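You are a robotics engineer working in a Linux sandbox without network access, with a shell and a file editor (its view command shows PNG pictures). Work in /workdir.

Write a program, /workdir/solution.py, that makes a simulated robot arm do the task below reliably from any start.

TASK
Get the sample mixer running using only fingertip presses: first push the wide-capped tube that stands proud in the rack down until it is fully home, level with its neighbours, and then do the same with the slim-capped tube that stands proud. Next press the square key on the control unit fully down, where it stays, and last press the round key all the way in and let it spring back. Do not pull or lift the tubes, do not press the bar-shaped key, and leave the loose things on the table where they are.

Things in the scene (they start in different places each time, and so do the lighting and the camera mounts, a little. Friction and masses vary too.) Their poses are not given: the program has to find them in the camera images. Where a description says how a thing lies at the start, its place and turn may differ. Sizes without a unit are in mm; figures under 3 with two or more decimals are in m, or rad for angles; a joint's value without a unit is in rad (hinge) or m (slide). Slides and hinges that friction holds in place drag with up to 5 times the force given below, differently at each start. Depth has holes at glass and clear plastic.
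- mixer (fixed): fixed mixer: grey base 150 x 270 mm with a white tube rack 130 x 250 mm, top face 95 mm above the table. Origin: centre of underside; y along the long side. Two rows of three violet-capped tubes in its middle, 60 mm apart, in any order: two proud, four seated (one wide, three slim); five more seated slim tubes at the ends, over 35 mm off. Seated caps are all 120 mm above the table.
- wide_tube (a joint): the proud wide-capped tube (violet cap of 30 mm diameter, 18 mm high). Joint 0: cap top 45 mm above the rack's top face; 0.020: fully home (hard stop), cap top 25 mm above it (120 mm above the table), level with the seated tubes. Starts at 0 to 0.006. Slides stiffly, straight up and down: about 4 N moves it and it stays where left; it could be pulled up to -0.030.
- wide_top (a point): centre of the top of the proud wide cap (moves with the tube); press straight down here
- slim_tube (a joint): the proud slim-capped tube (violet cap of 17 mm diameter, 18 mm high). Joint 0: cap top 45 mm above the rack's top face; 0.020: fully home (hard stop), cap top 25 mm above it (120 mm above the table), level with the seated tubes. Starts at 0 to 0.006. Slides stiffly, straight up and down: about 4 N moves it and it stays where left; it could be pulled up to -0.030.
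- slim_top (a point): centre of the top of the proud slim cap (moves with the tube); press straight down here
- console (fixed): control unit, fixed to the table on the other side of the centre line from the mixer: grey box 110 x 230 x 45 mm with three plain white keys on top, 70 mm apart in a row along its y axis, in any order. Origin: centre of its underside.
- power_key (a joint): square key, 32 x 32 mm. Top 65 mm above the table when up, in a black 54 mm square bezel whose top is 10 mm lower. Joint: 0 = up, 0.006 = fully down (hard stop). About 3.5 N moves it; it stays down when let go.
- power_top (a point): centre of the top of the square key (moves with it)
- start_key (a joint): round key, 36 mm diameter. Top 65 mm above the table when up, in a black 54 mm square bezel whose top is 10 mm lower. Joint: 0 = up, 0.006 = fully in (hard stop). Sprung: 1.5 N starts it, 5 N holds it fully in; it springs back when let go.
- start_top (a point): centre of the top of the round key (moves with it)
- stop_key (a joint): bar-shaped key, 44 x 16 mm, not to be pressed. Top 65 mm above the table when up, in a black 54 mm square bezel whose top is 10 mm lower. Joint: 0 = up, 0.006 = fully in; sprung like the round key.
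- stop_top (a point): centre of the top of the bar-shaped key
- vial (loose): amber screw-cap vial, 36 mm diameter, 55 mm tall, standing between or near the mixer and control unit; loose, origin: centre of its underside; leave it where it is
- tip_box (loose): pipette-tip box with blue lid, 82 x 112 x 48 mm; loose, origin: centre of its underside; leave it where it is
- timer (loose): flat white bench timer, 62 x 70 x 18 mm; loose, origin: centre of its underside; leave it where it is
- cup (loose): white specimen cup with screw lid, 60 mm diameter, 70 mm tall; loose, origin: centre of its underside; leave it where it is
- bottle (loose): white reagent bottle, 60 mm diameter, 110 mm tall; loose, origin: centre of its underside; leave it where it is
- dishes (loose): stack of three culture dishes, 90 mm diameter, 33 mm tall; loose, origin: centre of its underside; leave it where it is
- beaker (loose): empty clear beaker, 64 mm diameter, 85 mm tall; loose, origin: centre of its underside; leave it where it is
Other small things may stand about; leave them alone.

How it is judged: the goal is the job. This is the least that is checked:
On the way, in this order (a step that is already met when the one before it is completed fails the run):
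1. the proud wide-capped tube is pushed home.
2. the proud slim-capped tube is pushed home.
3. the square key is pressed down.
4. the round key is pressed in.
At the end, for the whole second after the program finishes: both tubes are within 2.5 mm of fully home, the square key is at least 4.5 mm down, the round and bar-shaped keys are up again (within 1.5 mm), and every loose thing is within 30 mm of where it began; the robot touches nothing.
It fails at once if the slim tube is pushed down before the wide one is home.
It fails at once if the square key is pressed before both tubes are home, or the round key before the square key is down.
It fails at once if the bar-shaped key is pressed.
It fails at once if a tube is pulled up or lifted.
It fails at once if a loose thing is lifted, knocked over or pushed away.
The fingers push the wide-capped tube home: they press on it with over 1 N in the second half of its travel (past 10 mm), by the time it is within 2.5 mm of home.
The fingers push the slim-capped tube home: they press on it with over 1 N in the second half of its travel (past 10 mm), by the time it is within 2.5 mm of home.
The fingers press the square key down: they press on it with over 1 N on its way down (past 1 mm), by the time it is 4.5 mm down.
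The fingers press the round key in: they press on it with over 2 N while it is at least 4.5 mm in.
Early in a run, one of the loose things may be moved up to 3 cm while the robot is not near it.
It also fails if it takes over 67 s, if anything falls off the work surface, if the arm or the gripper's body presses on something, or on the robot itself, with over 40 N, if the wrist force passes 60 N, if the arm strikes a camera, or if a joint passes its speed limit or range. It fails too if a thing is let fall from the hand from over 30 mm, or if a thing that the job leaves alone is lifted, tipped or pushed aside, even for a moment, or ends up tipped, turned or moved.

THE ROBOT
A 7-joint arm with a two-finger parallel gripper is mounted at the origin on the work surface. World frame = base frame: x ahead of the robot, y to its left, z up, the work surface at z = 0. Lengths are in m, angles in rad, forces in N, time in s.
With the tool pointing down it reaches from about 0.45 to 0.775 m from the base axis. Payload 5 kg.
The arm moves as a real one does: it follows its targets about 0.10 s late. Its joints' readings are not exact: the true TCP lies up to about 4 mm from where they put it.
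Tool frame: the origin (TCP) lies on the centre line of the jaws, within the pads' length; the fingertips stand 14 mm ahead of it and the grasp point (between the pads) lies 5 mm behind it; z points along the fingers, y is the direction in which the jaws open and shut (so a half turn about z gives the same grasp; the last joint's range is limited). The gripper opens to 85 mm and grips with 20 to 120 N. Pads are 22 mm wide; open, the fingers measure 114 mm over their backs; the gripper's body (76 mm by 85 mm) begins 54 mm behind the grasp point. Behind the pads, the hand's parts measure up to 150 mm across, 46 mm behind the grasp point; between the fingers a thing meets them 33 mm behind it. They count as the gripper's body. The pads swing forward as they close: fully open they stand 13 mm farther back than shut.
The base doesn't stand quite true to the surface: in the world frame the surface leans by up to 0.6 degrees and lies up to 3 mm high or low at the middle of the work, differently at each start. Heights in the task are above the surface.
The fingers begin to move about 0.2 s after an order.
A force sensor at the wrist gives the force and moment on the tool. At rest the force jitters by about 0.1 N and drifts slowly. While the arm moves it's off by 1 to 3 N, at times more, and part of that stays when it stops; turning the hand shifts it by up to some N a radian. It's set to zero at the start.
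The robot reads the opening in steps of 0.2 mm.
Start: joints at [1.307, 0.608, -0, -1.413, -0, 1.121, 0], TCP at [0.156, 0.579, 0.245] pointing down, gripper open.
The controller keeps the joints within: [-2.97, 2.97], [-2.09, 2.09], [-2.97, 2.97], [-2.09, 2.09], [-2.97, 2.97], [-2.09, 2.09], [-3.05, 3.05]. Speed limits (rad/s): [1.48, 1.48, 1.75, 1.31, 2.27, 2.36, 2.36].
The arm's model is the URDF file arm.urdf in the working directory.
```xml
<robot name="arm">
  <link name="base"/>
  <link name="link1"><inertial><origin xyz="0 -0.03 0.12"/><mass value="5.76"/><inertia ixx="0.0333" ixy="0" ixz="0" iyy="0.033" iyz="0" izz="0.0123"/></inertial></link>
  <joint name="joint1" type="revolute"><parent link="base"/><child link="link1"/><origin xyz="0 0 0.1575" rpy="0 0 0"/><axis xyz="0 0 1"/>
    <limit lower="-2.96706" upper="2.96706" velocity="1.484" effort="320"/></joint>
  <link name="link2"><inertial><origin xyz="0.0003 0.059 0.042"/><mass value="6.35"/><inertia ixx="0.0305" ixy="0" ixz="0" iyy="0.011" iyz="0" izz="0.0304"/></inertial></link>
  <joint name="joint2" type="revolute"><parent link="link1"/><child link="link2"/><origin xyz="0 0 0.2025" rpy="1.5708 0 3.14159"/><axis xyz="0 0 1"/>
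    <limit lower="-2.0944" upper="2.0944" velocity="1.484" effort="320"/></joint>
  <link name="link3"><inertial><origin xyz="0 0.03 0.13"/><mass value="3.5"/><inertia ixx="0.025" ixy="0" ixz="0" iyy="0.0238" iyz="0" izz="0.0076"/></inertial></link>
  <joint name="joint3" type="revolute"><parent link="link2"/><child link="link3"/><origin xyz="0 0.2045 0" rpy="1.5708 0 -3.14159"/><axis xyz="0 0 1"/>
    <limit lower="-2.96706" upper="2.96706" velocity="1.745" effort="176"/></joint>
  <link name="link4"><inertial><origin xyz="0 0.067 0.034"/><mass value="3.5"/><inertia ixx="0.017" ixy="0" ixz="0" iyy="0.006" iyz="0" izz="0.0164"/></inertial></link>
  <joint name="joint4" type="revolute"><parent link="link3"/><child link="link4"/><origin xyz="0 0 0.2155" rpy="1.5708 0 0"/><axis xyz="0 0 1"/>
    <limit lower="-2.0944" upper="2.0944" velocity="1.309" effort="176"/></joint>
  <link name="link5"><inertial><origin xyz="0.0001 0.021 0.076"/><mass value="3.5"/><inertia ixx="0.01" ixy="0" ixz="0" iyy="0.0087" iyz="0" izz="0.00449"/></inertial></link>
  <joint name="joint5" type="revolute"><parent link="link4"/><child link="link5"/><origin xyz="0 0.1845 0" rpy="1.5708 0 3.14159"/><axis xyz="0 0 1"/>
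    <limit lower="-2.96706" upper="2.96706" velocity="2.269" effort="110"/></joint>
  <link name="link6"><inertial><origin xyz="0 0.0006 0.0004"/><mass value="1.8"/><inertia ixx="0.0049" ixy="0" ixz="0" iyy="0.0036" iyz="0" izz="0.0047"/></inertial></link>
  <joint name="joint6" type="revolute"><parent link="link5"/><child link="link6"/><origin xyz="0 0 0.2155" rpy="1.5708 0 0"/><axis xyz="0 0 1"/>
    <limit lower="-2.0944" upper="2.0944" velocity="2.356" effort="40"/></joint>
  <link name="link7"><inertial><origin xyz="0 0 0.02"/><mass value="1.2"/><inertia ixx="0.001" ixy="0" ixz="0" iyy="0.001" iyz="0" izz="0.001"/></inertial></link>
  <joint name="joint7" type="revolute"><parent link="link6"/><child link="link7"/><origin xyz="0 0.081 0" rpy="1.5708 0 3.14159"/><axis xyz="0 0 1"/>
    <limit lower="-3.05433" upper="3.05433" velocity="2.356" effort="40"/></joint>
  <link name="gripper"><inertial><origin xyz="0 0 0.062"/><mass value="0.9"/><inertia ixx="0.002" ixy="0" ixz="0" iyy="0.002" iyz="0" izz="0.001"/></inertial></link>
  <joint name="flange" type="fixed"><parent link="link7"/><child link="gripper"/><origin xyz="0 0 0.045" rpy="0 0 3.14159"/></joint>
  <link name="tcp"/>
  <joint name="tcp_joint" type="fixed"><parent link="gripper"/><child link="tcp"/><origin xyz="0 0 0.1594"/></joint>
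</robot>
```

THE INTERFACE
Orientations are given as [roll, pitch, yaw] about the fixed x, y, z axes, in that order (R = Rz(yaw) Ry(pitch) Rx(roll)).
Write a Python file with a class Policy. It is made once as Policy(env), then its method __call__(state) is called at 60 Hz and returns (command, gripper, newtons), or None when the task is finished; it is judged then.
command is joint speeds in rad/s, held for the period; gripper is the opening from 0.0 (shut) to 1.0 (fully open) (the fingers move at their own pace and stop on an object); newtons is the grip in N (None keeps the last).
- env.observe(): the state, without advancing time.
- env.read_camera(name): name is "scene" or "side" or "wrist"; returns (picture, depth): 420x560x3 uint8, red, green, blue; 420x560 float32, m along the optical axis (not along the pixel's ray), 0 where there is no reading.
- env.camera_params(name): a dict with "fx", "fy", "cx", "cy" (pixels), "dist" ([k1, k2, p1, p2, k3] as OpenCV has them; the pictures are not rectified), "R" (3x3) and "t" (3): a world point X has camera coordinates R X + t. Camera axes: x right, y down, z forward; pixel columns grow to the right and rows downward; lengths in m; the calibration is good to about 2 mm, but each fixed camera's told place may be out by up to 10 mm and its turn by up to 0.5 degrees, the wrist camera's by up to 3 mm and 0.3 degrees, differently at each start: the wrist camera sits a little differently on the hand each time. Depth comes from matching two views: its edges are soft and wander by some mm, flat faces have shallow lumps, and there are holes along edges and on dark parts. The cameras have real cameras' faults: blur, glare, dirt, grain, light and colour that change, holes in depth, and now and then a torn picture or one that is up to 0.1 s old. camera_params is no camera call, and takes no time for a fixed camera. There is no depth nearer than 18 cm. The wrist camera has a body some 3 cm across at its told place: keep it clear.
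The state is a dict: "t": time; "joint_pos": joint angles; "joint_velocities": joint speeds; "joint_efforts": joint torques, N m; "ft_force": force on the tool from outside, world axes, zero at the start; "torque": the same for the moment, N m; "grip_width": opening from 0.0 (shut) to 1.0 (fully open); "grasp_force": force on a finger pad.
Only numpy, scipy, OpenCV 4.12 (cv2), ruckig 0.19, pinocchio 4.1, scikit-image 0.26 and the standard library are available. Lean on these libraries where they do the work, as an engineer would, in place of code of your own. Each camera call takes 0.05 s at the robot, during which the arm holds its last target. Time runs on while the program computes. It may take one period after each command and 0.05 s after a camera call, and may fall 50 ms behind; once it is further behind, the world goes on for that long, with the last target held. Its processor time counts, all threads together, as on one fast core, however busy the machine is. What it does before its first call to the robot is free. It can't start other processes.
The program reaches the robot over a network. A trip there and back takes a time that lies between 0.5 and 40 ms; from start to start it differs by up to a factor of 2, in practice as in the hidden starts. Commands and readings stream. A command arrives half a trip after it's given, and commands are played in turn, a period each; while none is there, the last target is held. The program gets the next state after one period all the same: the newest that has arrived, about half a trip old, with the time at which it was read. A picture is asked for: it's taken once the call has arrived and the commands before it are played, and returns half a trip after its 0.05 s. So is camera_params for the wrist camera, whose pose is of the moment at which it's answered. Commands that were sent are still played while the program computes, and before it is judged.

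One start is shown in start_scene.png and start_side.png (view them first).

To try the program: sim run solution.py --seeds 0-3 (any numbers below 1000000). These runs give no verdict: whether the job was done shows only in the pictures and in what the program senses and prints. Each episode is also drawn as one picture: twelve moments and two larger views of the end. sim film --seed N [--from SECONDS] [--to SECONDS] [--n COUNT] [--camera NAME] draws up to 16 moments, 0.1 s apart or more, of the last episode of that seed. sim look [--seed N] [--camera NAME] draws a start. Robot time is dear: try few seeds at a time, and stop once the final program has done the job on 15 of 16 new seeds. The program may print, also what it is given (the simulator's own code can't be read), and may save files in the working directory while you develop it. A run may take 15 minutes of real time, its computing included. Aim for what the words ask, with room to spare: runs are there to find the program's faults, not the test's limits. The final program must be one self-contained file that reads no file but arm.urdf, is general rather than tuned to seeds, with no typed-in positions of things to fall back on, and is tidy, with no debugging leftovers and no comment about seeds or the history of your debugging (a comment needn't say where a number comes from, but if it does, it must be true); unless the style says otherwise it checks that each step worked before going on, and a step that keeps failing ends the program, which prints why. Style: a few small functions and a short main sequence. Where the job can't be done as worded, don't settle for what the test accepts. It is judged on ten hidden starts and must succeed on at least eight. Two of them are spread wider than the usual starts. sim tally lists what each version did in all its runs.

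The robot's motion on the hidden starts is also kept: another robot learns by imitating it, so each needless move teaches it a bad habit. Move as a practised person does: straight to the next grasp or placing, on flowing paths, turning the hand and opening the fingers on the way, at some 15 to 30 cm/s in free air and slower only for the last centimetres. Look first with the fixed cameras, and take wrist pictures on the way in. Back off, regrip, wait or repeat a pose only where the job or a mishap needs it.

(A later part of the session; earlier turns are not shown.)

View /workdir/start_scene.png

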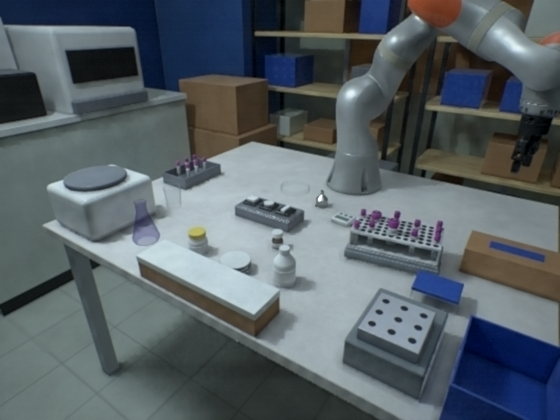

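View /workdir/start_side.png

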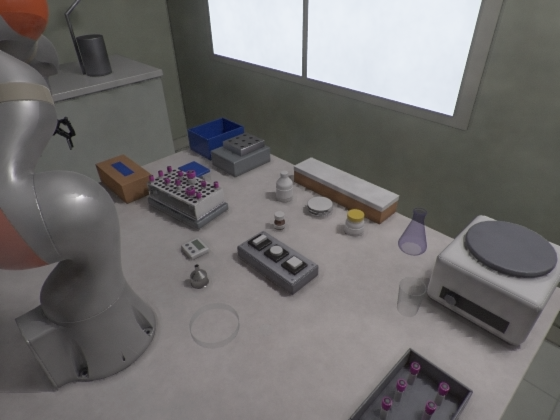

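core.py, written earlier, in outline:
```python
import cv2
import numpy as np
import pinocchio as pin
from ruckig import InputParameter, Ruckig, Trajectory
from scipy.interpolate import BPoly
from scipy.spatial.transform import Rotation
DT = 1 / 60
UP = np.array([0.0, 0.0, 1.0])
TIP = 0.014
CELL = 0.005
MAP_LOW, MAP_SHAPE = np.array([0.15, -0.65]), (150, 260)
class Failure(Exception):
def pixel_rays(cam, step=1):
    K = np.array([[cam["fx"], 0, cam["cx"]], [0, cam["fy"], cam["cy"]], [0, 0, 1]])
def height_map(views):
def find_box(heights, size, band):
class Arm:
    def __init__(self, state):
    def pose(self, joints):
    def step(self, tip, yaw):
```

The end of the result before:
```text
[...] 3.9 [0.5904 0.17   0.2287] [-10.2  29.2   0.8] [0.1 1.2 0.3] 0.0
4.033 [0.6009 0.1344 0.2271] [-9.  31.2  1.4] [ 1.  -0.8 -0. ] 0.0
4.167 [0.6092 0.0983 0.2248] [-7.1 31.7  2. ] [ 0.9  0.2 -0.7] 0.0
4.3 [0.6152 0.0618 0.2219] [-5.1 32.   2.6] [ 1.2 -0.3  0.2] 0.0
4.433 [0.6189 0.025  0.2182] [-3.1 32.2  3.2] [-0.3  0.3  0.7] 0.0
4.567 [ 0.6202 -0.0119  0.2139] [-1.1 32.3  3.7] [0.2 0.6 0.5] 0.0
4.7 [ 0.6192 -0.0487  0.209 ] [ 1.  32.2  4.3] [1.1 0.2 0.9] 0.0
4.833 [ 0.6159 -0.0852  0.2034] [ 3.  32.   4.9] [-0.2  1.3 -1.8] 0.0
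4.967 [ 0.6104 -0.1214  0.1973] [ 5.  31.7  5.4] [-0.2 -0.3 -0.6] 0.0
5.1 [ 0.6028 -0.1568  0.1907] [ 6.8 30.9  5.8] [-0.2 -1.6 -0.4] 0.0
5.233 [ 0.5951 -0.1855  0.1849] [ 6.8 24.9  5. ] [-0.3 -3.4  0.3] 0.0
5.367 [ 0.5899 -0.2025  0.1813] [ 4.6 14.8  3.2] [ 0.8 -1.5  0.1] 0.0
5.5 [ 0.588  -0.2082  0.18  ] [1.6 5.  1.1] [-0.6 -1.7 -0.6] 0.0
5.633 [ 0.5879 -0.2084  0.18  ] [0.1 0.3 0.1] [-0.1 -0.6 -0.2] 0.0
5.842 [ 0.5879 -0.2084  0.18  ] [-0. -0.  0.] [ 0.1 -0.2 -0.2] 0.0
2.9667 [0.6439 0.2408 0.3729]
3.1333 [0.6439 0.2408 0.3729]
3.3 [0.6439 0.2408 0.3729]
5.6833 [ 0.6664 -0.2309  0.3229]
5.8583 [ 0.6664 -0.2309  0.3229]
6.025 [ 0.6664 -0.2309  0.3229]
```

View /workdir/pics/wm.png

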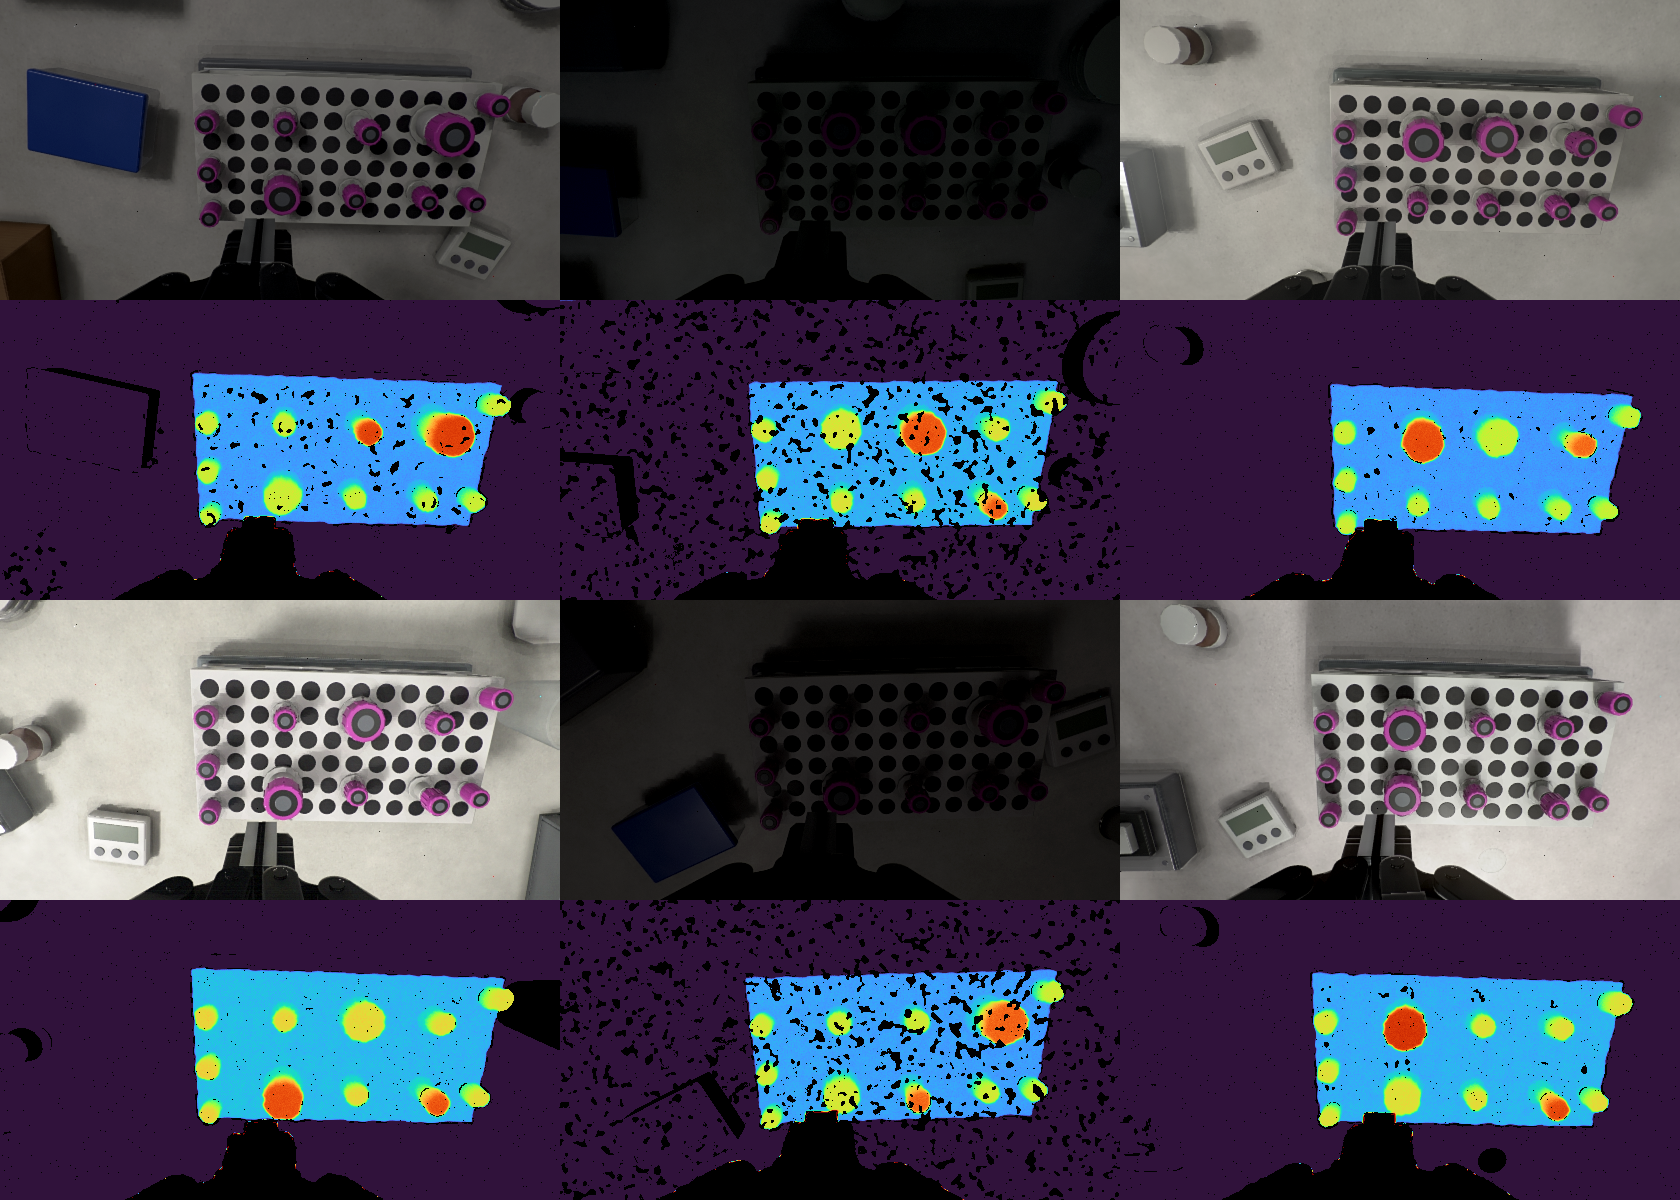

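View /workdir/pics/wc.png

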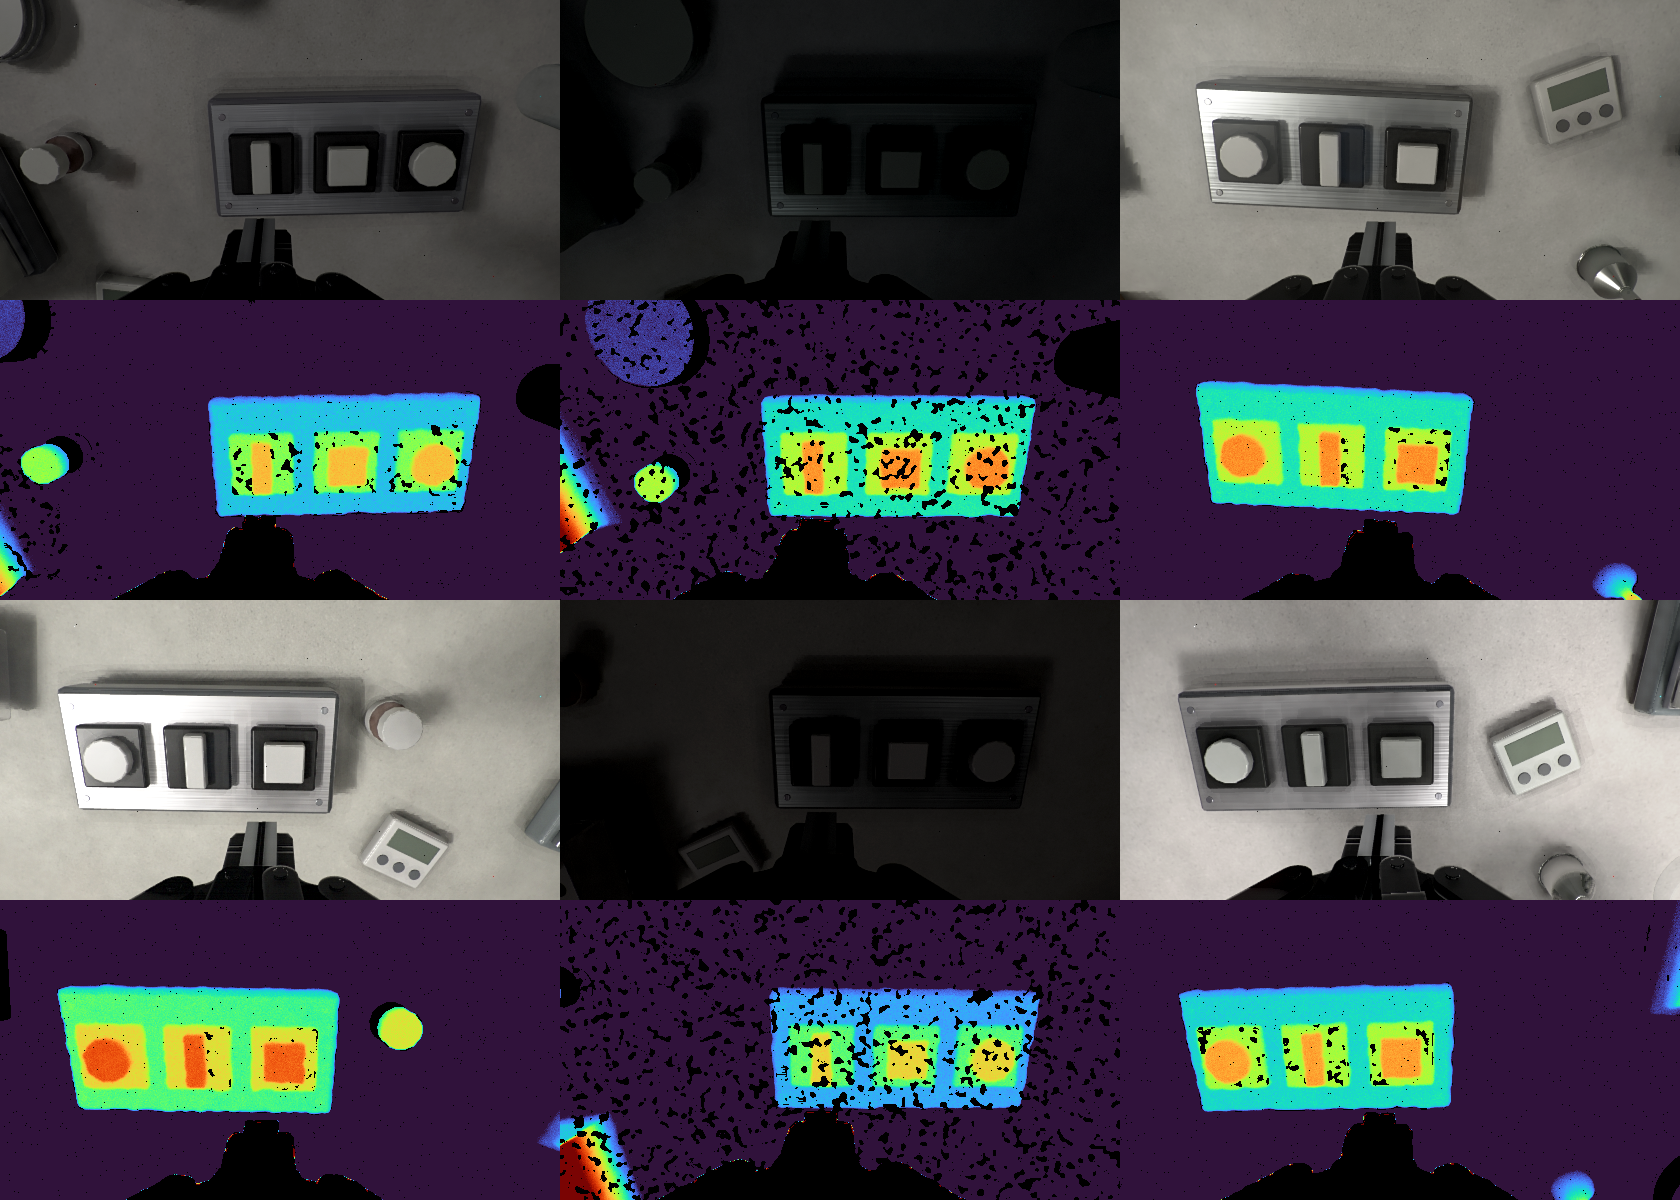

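```bash
cd /workdir; cat > perc.py <<'E'
from core import *
from itertools import permutations
from collections import namedtuple
from scipy import ndimage
from skimage.measure import label, regionprops
Box = namedtuple("Box", "centre yaw")
PIXEL = 0.001
VIEW_SHAPE = (170, 290)

def intrinsics(cam):
    return np.array([[cam["fx"], 0, cam["cx"]], [0, cam["fy"], cam["cy"]], [0, 0, 1]])

def top_view(shot, box, z):
    picture, depth, cam = shot
    axes = pin.rpy.rpyToMatrix(0, 0, box.yaw)[:, :2] * PIXEL
    corner = np.r_[box.centre, z] - axes @ VIEW_SHAPE / 2
    plane = corner + np.moveaxis(np.indices(VIEW_SHAPE), 0, -1) @ axes.T
    to_camera = np.c_[cam["R"] @ axes[:, ::-1], cam["R"] @ corner + cam["t"]]
    maps = cv2.initUndistortRectifyMap(intrinsics(cam), cam["dist"], np.linalg.inv(to_camera),
                                       np.eye(3), VIEW_SHAPE[::-1], cv2.CV_32FC1)
    grey = cv2.remap(picture.sum(2, dtype=np.float32), *maps, cv2.INTER_LINEAR)
    seen = cv2.remap(depth, *maps, cv2.INTER_NEAREST)
    eye = -cam["R"].T @ cam["t"]
    heights = eye[2] + (z - eye[2]) * seen / (plane @ cam["R"][2] + cam["t"][2])
    nearest = ndimage.distance_transform_edt((seen == 0) | (heights > z + 0.06), return_distances=False, return_indices=True)
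    return plane, cv2.medianBlur(heights[tuple(nearest)].astype(np.float32), 5), grey

def face_height(shot, box, z):
    heights = top_view(shot, box, z)[1][35:-35, 35:-35]
    counts, edges = np.histogram(heights, np.arange(z - 0.02, z + 0.02, 0.001))
    ...
E
cat > t2.py <<'E'
from perc import *
import pickle,glob,time
Ps=[pickle.load(open(f,'rb')) for f in sorted(glob.glob('data/p*.pkl'))]
for tag,k,b,z0,lv in (('m',0,0,.095,.042),('c',3,1,.045,.02)):
  T=[]
  for log,pics,bs in Ps:
    print([pics[k+i][1].mean().round(1) for i in range(3)])
    shot=pics[k+2][1:4]; box=Box(*bs[b][1:])
    t=time.process_time()
    pl,h,g=top_view(shot,box,z0); t=time.process_time()-t
    f=np.percentile(h[40:-40,40:-40],25)
    pl,h,g=top_view(shot,box,f+lv); print(f,t)
    g=cv2.cvtColor((g/g.max()*255).astype(np.uint8),cv2.COLOR_GRAY2BGR)
    hc=cv2.applyColorMap(np.clip((h-f+.005)/(lv+.012)*255,0,255).astype(np.uint8),cv2.COLORMAP_TURBO)
    g=cv2.resize(g,None,fx=2,fy=2);hc=cv2.resize(hc,None,fx=2,fy=2)
    m=cv2.resize(h,None,fx=2,fy=2)>f+(.034 if b==0 else .015)
    cv2.drawContours(g,cv2.findContours(m.astype(np.uint8),0,1)[0],-1,(0,0,255))
    T.append(np.vstack([g,hc]))
  cv2.imwrite(f'pics/w{tag}.png',np.vstack([np.hstack(T[:3]),np.hstack(T[3:6])]))
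E
python3 t2.py
```

View /workdir/pics/wm.png

View /workdir/pics/wc.png

```text
[np.float64(54.5), np.float64(55.0), np.float64(55.0)]
0.09428013 0.008157953000000107
[np.float64(10.7), np.float64(11.0), np.float64(11.0)]
0.095796295 0.007210519999999887
[np.float64(112.6), np.float64(112.7), np.float64(112.7)]
0.09397512 0.006845811000000035
[np.float64(146.4), np.float64(146.4), np.float64(146.4)]
0.097452335 0.0069609909999999164
[np.float64(14.6), np.float64(15.2), np.float64(15.2)]
0.09468509 0.00736818100000014
[np.float64(118.5), np.float64(118.6), np.float64(116.5)]
0.096265815 0.00674828999999999
[np.float64(53.0), np.float64(53.0), np.float64(53.0)]
0.04334333 0.006831889999999952
[np.float64(12.3), np.float64(11.7), np.float64(11.9)]
0.046567187 0.0066812010000001365
[np.float64(104.8), np.float64(106.0), np.float64(106.6)]
0.04688221 0.006544140000000143
[np.float64(140.7), np.float64(143.0), np.float64(141.0)]
0.050380334 0.0064166399999998625
[np.float64(12.0), np.float64(11.9), np.float64(12.7)]
0.04118414 0.007120550999999864
[np.float64(128.1), np.float64(128.1), np.float64(128.1)]
0.04550925 0.006536440000000088
```

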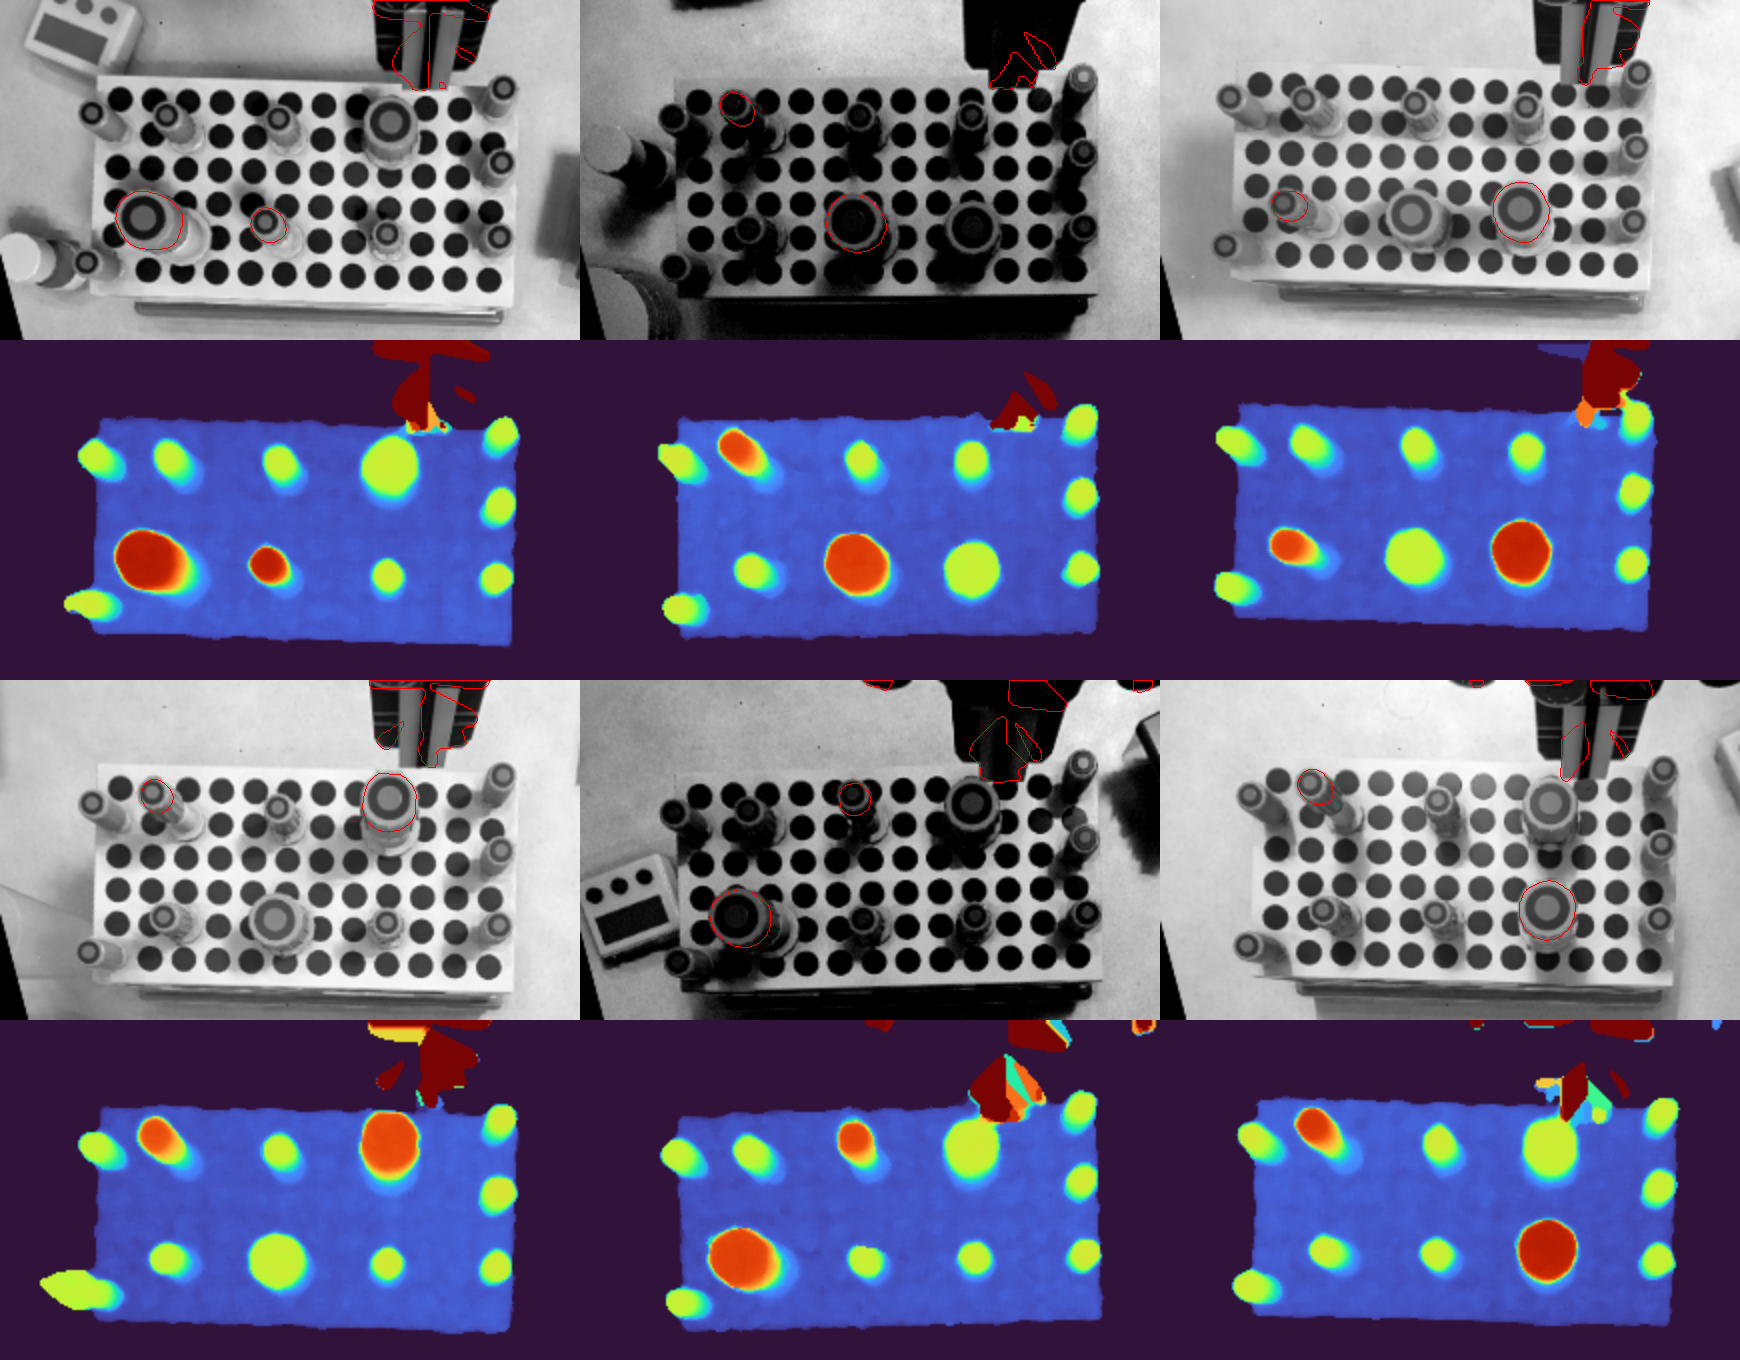

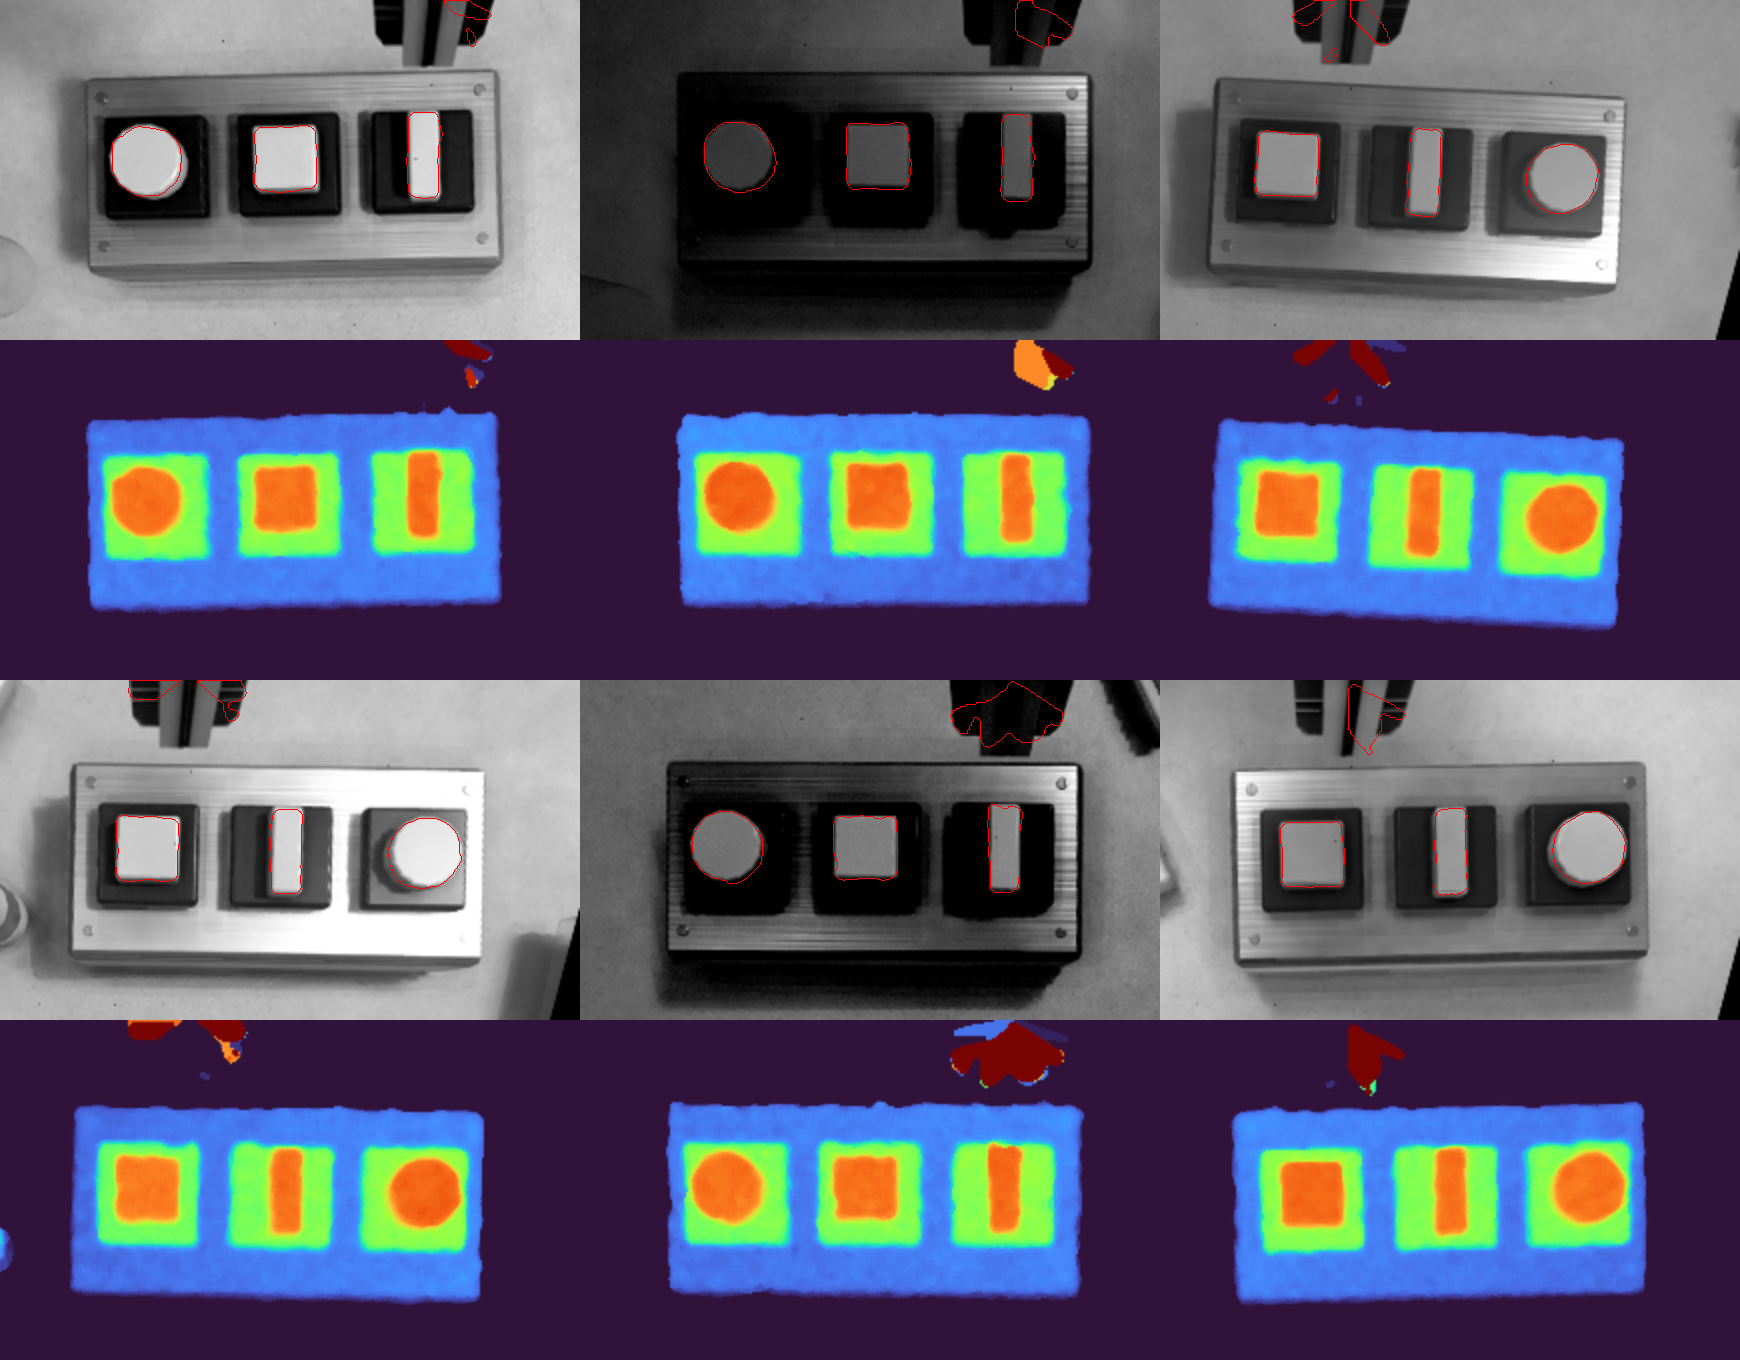

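```bash
cd /workdir; cat > solution.py <<'E'
"""Start the sample mixer with four presses of the shut fingertips.

The fixed cameras find the rack and the control unit. One wrist picture on the way
in to each picks out the proud caps or the keys. Every press ends on a felt hard stop.
Lengths are in m, angles in rad, forces in N.
"""
from collections import namedtuple

import cv2
import numpy as np
import pinocchio as pin
from ruckig import InputParameter, Ruckig, Trajectory
from scipy import ndimage
from scipy.interpolate import BPoly

cv2.setNumThreads(1)

DT = 1 / 60
UP = np.array([0.0, 0.0, 1.0])
TIP = 0.014                 # fingertips ahead of the TCP
GRIP = 80.0
TRIES = 3

TRAVEL_SPEED, PUSH_SPEED, SEAT_SPEED = 0.28, 0.03, 0.006
HOVER = 0.010               # the straight push begins this far above a cap or key
ARCH = 0.030                # how high paths are drawn up when leaving or landing
STOP_DOUBT = 0.008          # a hard stop must be felt this near to where it was seen

CELL, MAP_CORNER, MAP_SHAPE = 0.005, np.array([0.15, -0.65]), (150, 260)
PIXEL, VIEW_SHAPE = 0.001, (170, 290)

# face: height of the top face; band: heights that its top and fittings span;
# look: fingertip height for the wrist picture
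Fixture = namedtuple("Fixture", "name size face band look")
RACK = Fixture("tube rack", (0.13, 0.25), 0.095, (0.080, 0.150), 0.23)
CONSOLE = Fixture("control unit", (0.11, 0.23), 0.045, (0.033, 0.070), 0.18)
CAP_PROUD, CAP_HOME, KEY_UP, KEY_DOWN = 0.042, 0.025, 0.020, 0.014   # above the face

# A force that only the hard stop can give: more than the worst drag or the spring
STOP_FORCE = {"wide tube": 26.0, "slim tube": 26.0, "square key": 23.0, "round key": 12.0}

Place = namedtuple("Place", "fixture centre yaw")
Target = namedtuple("Target", "top stop")   # centre of the top; its height at the hard stop


class Failure(Exception):
    """A step that keeps failing; it ends the program."""


# ---------------------------------------------------------------- fixed cameras

def intrinsics(cam):
    return np.array([[cam["fx"], 0, cam["cx"]], [0, cam["fy"], cam["cy"]], [0, 0, 1]])


def world_points(depth, cam):
    rows, columns = np.nonzero((depth > 0) & (depth < 2))
    pixels = np.c_[columns, rows].astype(float)[:, None]
    rays = cv2.undistortPoints(pixels, intrinsics(cam), cam["dist"])[:, 0]
    return (np.c_[rays, np.ones(len(rays))] * depth[rows, columns, None] - cam["t"]) @ cam["R"]


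def height_map(clouds):
    """Greatest height above the table in each map cell, NaN where nothing was seen."""
    heights = np.full(MAP_SHAPE, np.nan)
    for points in clouds:
        cells = np.floor((points[:, :2] - MAP_CORNER) / CELL).astype(int)
        keep = np.all((cells >= 0) & (cells < MAP_SHAPE), 1) & (np.abs(points[:, 2] - 0.08) < 0.12)
        cells, z, basis = cells[keep], points[keep, 2], np.c_[points[keep, :2], np.ones(keep.sum())]
        above = z - np.median(z[z < 0.03])
        for tolerance in (0.012, 0.006):
            table = np.abs(above) < tolerance
            above = z - basis @ np.linalg.lstsq(basis[table], z[table], rcond=None)[0]
        np.fmax.at(heights, tuple(cells.T), above)
    return heights


def match_footprint(heights, fixture):
    """The place within reach that has the fixture's outline and height, or None."""
    on_top = (heights > fixture.band[0]) & (heights < fixture.band[1])
    evidence = on_top.astype(np.float32) - (np.isfinite(heights) & ~on_top)
    centres = MAP_CORNER + (np.dstack(np.indices(MAP_SHAPE)) + 0.5) * CELL
    in_reach = np.abs(np.linalg.norm(centres, axis=2) - 0.6) < 0.22
    x, y = np.mgrid[-34:35, -34:35] * CELL
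    best, place = 0.55, None
    for yaw in np.radians(np.arange(-90, 90, 6)):
        c, s = np.cos(yaw), np.sin(yaw)
        outside = np.maximum(np.abs(c * x + s * y) - fixture.size[0] / 2,
                             np.abs(c * y - s * x) - fixture.size[1] / 2)
        inner, rim = outside < 0, (outside > 0.005) & (outside < 0.025)
        kernel = np.float32(0.7 * inner / inner.sum() - 0.3 * rim / rim.sum())
        score = cv2.filter2D(evidence, -1, kernel, borderType=cv2.BORDER_CONSTANT) * in_reach
        if score.max() > best:
            best, place = score.max(), Place(fixture, centres.reshape(-1, 2)[score.argmax()], yaw)
    return place


def find_fixtures(env):
    for _ in range(TRIES):
        heights = height_map([world_points(env.read_camera(name)[1], env.camera_params(name))
                              for name in ("scene", "side")])
        places = [match_footprint(heights, fixture) for fixture in (RACK, CONSOLE)]
        if all(places):
            return places
    raise Failure("the fixed cameras do not show both the tube rack and the control unit")


# ---------------------------------------------------------------- wrist camera

def top_view(depth, cam, place, z):
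    """A grid over the place at height z: its world points and the heights seen through them."""
    axes = pin.rpy.rpyToMatrix(0, 0, place.yaw)[:, :2] * PIXEL
    corner = np.r_[place.centre, z] - axes @ VIEW_SHAPE / 2
    grid = corner + np.dstack(np.indices(VIEW_SHAPE)) @ axes.T
    to_camera = np.c_[cam["R"] @ axes[:, ::-1], cam["R"] @ corner + cam["t"]]
    maps = cv2.initUndistortRectifyMap(intrinsics(cam), cam["dist"], np.linalg.inv(to_camera),
                                       np.eye(3), VIEW_SHAPE[::-1], cv2.CV_32FC1)
    seen = cv2.remap(depth, *maps, cv2.INTER_NEAREST)
    eye = -cam["R"][:, 2] @ cam["t"]
    heights = np.float32(eye + (z - eye) * seen / (grid @ cam["R"][2] + cam["t"][2]))
    holes = seen == 0
    nearest = ndimage.distance_transform_edt(holes, return_distances=False, return_indices=True)
    heights = cv2.medianBlur(heights[tuple(nearest)], 5)
    fingers = cv2.erode(np.uint8(holes), np.ones((21, 21)))
    heights[cv2.dilate(fingers, np.ones((29, 29))) > 0] = 0
    return grid, heights


def survey(env, place, level):
    """Height of the fixture's top face, and a top view taken `level` above that face."""
    depth, cam = env.read_camera("wrist")[1], env.camera_params("wrist")
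    face = place.fixture.face
    heights = top_view(depth, cam, place, face)[1]
    for tolerance in (0.015, 0.004):
        near = np.abs(heights - face) < tolerance
        face = np.median(heights[near]) if near.any() else face
    return face, *top_view(depth, cam, place, face + level)


def blobs(mask, least, most):
    """Masks of the patches that are from `least` to `most` across and centred on the fixture."""
    _, labels, stats, centres = cv2.connectedComponentsWithStats(np.uint8(mask))
    across = 2 * np.sqrt(stats[:, cv2.CC_STAT_AREA] / np.pi) * PIXEL
    central = np.all(np.abs(centres[:, ::-1] - np.array(VIEW_SHAPE) / 2) * PIXEL < (0.055, 0.1), 1)
    return [labels == i for i in np.flatnonzero((across > least) & (across < most) & central)]


def harmonic(blob, order):
    """Strength of an outline's lobes: order 2 marks a bar, 4 a square; a disc has none."""
    points = np.argwhere(blob) @ [1, 1j]
    powers = (points - points.mean()) ** order
    return abs(powers.sum()) / np.abs(powers).sum()


def find_caps(env, place):
    """The proud caps, by name; a kind that is missing or ambiguous is left out."""
    face, grid, heights = survey(env, place, CAP_PROUD)
    proud = np.abs(heights - face - CAP_PROUD) < 0.009
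    targets = {}
    for name, least, most in (("wide tube", 0.024, 0.040), ("slim tube", 0.011, 0.024)):
        caps = blobs(proud, least, most)
        if len(caps) == 1:
            top = np.percentile(heights[caps[0]], 75)
            centre = grid[caps[0] & (heights > top - 0.004)].mean(0)
            targets[name] = Target(np.r_[centre[:2], top], face + CAP_HOME)
    return targets


def find_keys(env, place):
    """The square and round keys, by name; nothing unless all three keys are told apart."""
    face, grid, heights = survey(env, place, KEY_UP)
    keys = blobs(np.abs(heights - face - KEY_UP) < 0.005, 0.022, 0.044)
    broad = sorted((key for key in keys if harmonic(key, 2) < 0.4), key=lambda key: harmonic(key, 4))
    if len(keys) != 3 or len(broad) != 2 or harmonic(broad[1], 4) - harmonic(broad[0], 4) < 0.1:
        return {}
    return {name: Target(grid[key].mean(0), face + KEY_DOWN)
            for name, key in zip(("round key", "square key"), broad)}


# ---------------------------------------------------------------- motion

class Arm:
    """Steers the shut fingertips, pointing down. Motions are generators of joint speeds."""

    def __init__(self, state):
        self.model = pin.buildModelFromUrdf("arm.urdf")
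        self.data = self.model.createData()
        self.frame = self.model.getFrameId("tcp")
        self.state = state
        self.joints = np.array(state["joint_pos"])
        pose = self.pose(self.joints)
        self.tip, self.yaw = pose.act(TIP * UP), pin.rpy.matrixToRpy(pose.rotation)[2]

    def pose(self, joints):
        pin.framesForwardKinematics(self.model, self.data, joints)
        return self.data.oMf[self.frame].copy()

    def measured_tip(self):
        return self.pose(np.array(self.state["joint_pos"])).act(TIP * UP)

    def step(self, tip, yaw):
        """Joint speeds that bring the target to this pose in one period, with the elbow kept up."""
        goal = pin.SE3(pin.rpy.rpyToMatrix(np.pi, 0, yaw), tip + TIP * UP)
        joints, used = self.joints.copy(), [0, 1, 3, 4, 5, 6]
        for _ in range(2):
            error = pin.log6(self.pose(joints).actInv(goal)).vector
            jacobian = pin.computeFrameJacobian(self.model, self.data, joints, self.frame)
            joints[used] += np.linalg.solve(jacobian[:, used], error)
        speeds = (joints - self.joints) / DT
        if np.any(np.abs(joints) > self.model.upperPositionLimit - 0.01) \
                or np.any(np.abs(speeds) > 0.9 * self.model.velocityLimit):
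            raise Failure("the path leaves the arm's reach")
        self.joints, self.tip, self.yaw = joints, tip, yaw
        return speeds

    def glide(self, controls, yaw, end_speed=0.0):
        """Follow a Bezier curve, drawn in polar coordinates so that it keeps clear of the base."""
        x, y, z = np.array([self.tip, *controls]).T
        polar = BPoly(np.c_[np.hypot(x, y), np.arctan2(y, x), z][:, None], [0, 1])
        radius, bearing, z = polar(np.linspace(0, 1, 500)).T
        curve = np.array([radius * np.cos(bearing), radius * np.sin(bearing), z])
        arc = np.r_[0, np.cumsum(np.linalg.norm(np.diff(curve), axis=0))]
        request, timing = InputParameter(1), Trajectory(1)
        request.target_position, request.target_velocity = [arc[-1]], [end_speed]
        request.max_velocity, request.max_acceleration, request.max_jerk = [TRAVEL_SPEED], [0.7], [5.0]
        Ruckig(1).calculate(request, timing)
        first_yaw = self.yaw
        for t in np.linspace(0, timing.duration, int(timing.duration / DT) + 2)[1:]:
            along = timing.at_time(t)[0][0]
            turned = (1 - np.cos(np.pi * along / arc[-1])) / 2
            yield self.step(np.array([np.interp(along, arc, axis) for axis in curve]),
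                            first_yaw + turned * (yaw - first_yaw))

    def settle(self):
        """Let the arm catch up with its target."""
        for _ in range(30):
            if np.linalg.norm(self.measured_tip() - self.tip) < 0.0005:
                return
            yield np.zeros(7)


def go_to_look(arm, place):
    """Come in over the fixture's near end, drawn back so that the fingers hide none of it."""
    across, along = pin.rpy.rpyToMatrix(0, 0, place.yaw)[:2, :2].T
    spot = place.centre - 0.02 * across + np.clip((arm.tip[:2] - place.centre) @ along, -0.05, 0.05) * along
    spot *= np.clip(np.linalg.norm(spot), 0.42, 0.76) / np.linalg.norm(spot)
    goal = np.r_[spot, place.fixture.look]
    lift = np.r_[arm.tip[:2], max(goal[2], RACK.look - 0.02)]
    yield from arm.glide([lift, goal], place.yaw)
    yield from arm.settle()


def look(env, arm, place, finder, names):
    yield from go_to_look(arm, place)
    for _ in range(2 * TRIES):
        targets = finder(env, place)
        if all(name in targets for name in names):
            return targets
    raise Failure(f"the wrist camera does not show the {' and '.join(names)} on the {place.fixture.name}")


def push(arm, target, stop_force):
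    """Push straight down; True if the hard stop is felt where it should be."""
    rest, speed = [], PUSH_SPEED
    while arm.tip[2] > target.stop - STOP_DOUBT - 0.004:
        height, force = arm.measured_tip()[2], arm.state["ft_force"][2]
        if not rest or height > target.top[2] + 0.005:
            rest.append(force)
        force -= np.median(rest)
        if force > stop_force:
            return abs(height - target.stop) < STOP_DOUBT
        wanted = PUSH_SPEED if arm.tip[2] > target.stop + 0.006 else SEAT_SPEED
        speed = max(wanted, speed - 0.3 * DT)
        yield arm.step(arm.tip - speed * DT * UP, arm.yaw)
    return False


def press(arm, name, target):
    """Arch over to a cap or key and push it to its hard stop."""
    hover = target.top + HOVER * UP
    for _ in range(TRIES):
        crest = hover + ARCH * UP
        lift = [np.r_[arm.tip[:2], crest[2]]] if arm.tip[2] < crest[2] else []
        yield from arm.glide([*lift, crest, hover], arm.yaw, PUSH_SPEED)
        if (yield from push(arm, target, STOP_FORCE[name])):
            print(f"{name}: at its hard stop")
            return
    raise Failure(f"the {name} did not reach its hard stop")


def job(env, arm):
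    rack, console = find_fixtures(env)
    for place, finder, names in ((rack, find_caps, ("wide tube", "slim tube")),
                                 (console, find_keys, ("square key", "round key"))):
        targets = yield from look(env, arm, place, finder, names)
        for name in names:
            yield from press(arm, name, targets[name])
    yield from arm.glide([np.r_[arm.tip[:2], CONSOLE.look]], arm.yaw)
    yield from arm.settle()


class Policy:
    def __init__(self, env):
        self.arm = Arm(env.observe())
        self.motion = job(env, self.arm)

    def __call__(self, state):
        self.arm.state = state
        try:
            return next(self.motion), 0.0, GRIP
        except StopIteration:
            print("done")
        except Failure as reason:
            print(f"stopped: {reason}")
        return None
E
cat > tail.py <<'E'

import pickle,os
_P=Policy
class _Env:
    def __init__(s,e): s.e=e; s.rec=[]
    def observe(s): return s.e.observe()
    def read_camera(s,n): r=s.e.read_camera(n); s.rec.append((n,r)); return r
    def camera_params(s,n): r=s.e.camera_params(n); s.rec.append((n+'_p',r)); return r
_push=push; EV=[]
def push(arm,target,*a):
    t=arm.state['t']; r=yield from _push(arm,target,*a); EV.append((t,arm.state['t'],tuple(target),r)); return r
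class Policy(_P):
    def __init__(s,env):
        s.e=_Env(env); EV.clear(); super().__init__(s.e); s.log=[]
    def __call__(s,st):
        r=super().__call__(st)
        s.log.append((st['t'],*s.arm.tip,*s.arm.measured_tip(),*st['ft_force'],st['grip_width']))
        if r is None:
            k=len([f for f in os.listdir('data') if f.startswith('r')])
            pickle.dump((np.array(s.log),s.e.rec,EV),open('data/r%02d.pkl'%k,'wb')); print('saved',k)
        return r
E
cat > t3.py <<'E'
from solution import *
import solution as S, pickle,glob,time
np.set_printoptions(precision=4,suppress=True)
class E:
    def __init__(s,d,c): s.d,s.c=d,c
    def read_camera(s,n): return None,s.d
    def camera_params(s,n): return s.c
for f in sorted(glob.glob('data/p*.pkl')):
    log,pics,bs=pickle.load(open(f,'rb'))
    for k in (0,2):
        t=time.process_time()
        a=find_caps(E(*pics[k][2:4]),Place(RACK,*bs[0][1:])); t=time.process_time()-t
        pl=Place(CONSOLE,*bs[1][1:]); e=E(*pics[k+3][2:4]); b=find_keys(e,pl)
        face,g,h=survey(e,pl,KEY_UP)
        print({n:v.top for n,v in {**a,**b}.items()},[(round(float(harmonic(x,2)),2),round(float(harmonic(x,4)),2)) for x in blobs(abs(h-face-KEY_UP)<.005,.022,.044)],round(t,3))
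E
python3 t3.py
```

```text
{'wide tube': array([0.5983, 0.1128, 0.1393]), 'slim tube': array([0.595 , 0.173 , 0.1389]), 'round key': array([ 0.56  , -0.3378,  0.0632]), 'square key': array([ 0.5711, -0.2694,  0.0632])} [(0.76, 0.53), (0.02, 0.06), (0.07, 0.41)] 0.009
{'wide tube': array([0.5981, 0.1126, 0.1394]), 'slim tube': array([0.5951, 0.1732, 0.1388]), 'round key': array([ 0.56  , -0.3378,  0.0632]), 'square key': array([ 0.571 , -0.269 ,  0.0632])} [(0.75, 0.49), (0.02, 0.06), (0.06, 0.36)] 0.007
{'wide tube': array([0.6585, 0.1248, 0.1369]), 'slim tube': array([0.6009, 0.0653, 0.1361]), 'round key': array([ 0.534 , -0.3346,  0.0666]), 'square key': array([ 0.5515, -0.2671,  0.0666])} [(0.77, 0.51), (0.07, 0.01), (0.06, 0.37)] 0.008
{'wide tube': array([0.6587, 0.1249, 0.1369]), 'slim tube': array([0.6011, 0.0654, 0.1358]), 'round key': array([ 0.5337, -0.3344,  0.0666]), 'square key': array([ 0.5515, -0.2674,  0.0666])} [(0.77, 0.54), (0.09, 0.05), (0.05, 0.37)] 0.007
{'wide tube': array([ 0.433 , -0.2217,  0.1379]), 'slim tube': array([ 0.3907, -0.3301,  0.1345]), 'round key': array([0.5201, 0.2584, 0.0668]), 'square key': array([0.4663, 0.1318, 0.0668])} [(0.03, 0.4), (0.76, 0.54), (0.07, 0.04)] 0.007
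{'wide tube': array([ 0.4333, -0.2216,  0.1377]), 'slim tube': array([ 0.3907, -0.3299,  0.1344]), 'round key': array([0.52  , 0.2584, 0.0668]), 'square key': array([0.4665, 0.1317, 0.0668])} [(0.02, 0.41), (0.76, 0.53), (0.09, 0.01)] 0.007
{'wide tube': array([ 0.5626, -0.2462,  0.1372]), 'slim tube': array([ 0.5493, -0.3622,  0.1367]), 'round key': array([0.5213, 0.2424, 0.0702]), 'square key': array([0.5549, 0.108 , 0.0702])} [(0.75, 0.5), (0.03, 0.39), (0.07, 0.01)] 0.007
{'wide tube': array([ 0.5625, -0.2463,  0.1373]), 'slim tube': array([ 0.5493, -0.3622,  0.1366]), 'round key': array([0.5213, 0.2424, 0.0702]), 'square key': array([0.5549, 0.1078, 0.0702])} [(0.75, 0.5), (0.04, 0.4), (0.07, 0.04)] 0.006
{'wide tube': array([0.5139, 0.1038, 0.1353]), 'slim tube': array([0.4908, 0.1842, 0.1352]), 'round key': array([ 0.3694, -0.2805,  0.0611]), 'square key': array([ 0.4095, -0.2239,  0.0611])} [(0.77, 0.51), (0.07, 0.07), (0.02, 0.38)] 0.007
{'wide tube': array([0.5138, 0.104 , 0.1354]), 'slim tube': array([0.4909, 0.1833, 0.1348]), 'round key': array([ 0.3698, -0.2802,  0.0611]), 'square key': array([ 0.4095, -0.2238,  0.0611])} [(0.76, 0.5), (0.07, 0.04), (0.03, 0.37)] 0.007
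{'wide tube': array([ 0.5085, -0.2085,  0.141 ]), 'slim tube': array([ 0.4186, -0.3055,  0.138 ]), 'round key': array([0.4938, 0.2496, 0.0654]), 'square key': array([0.4613, 0.1151, 0.0654])} [(0.76, 0.5), (0.05, 0.06), (0.05, 0.38)] 0.007
{'wide tube': array([ 0.5084, -0.2085,  0.1409]), 'slim tube': array([ 0.4186, -0.3053,  0.1381]), 'round key': array([0.4939, 0.2496, 0.0654]), 'square key': array([0.4614, 0.1151, 0.0654])} [(0.76, 0.5), (0.07, 0.05), (0.06, 0.37)] 0.006
```

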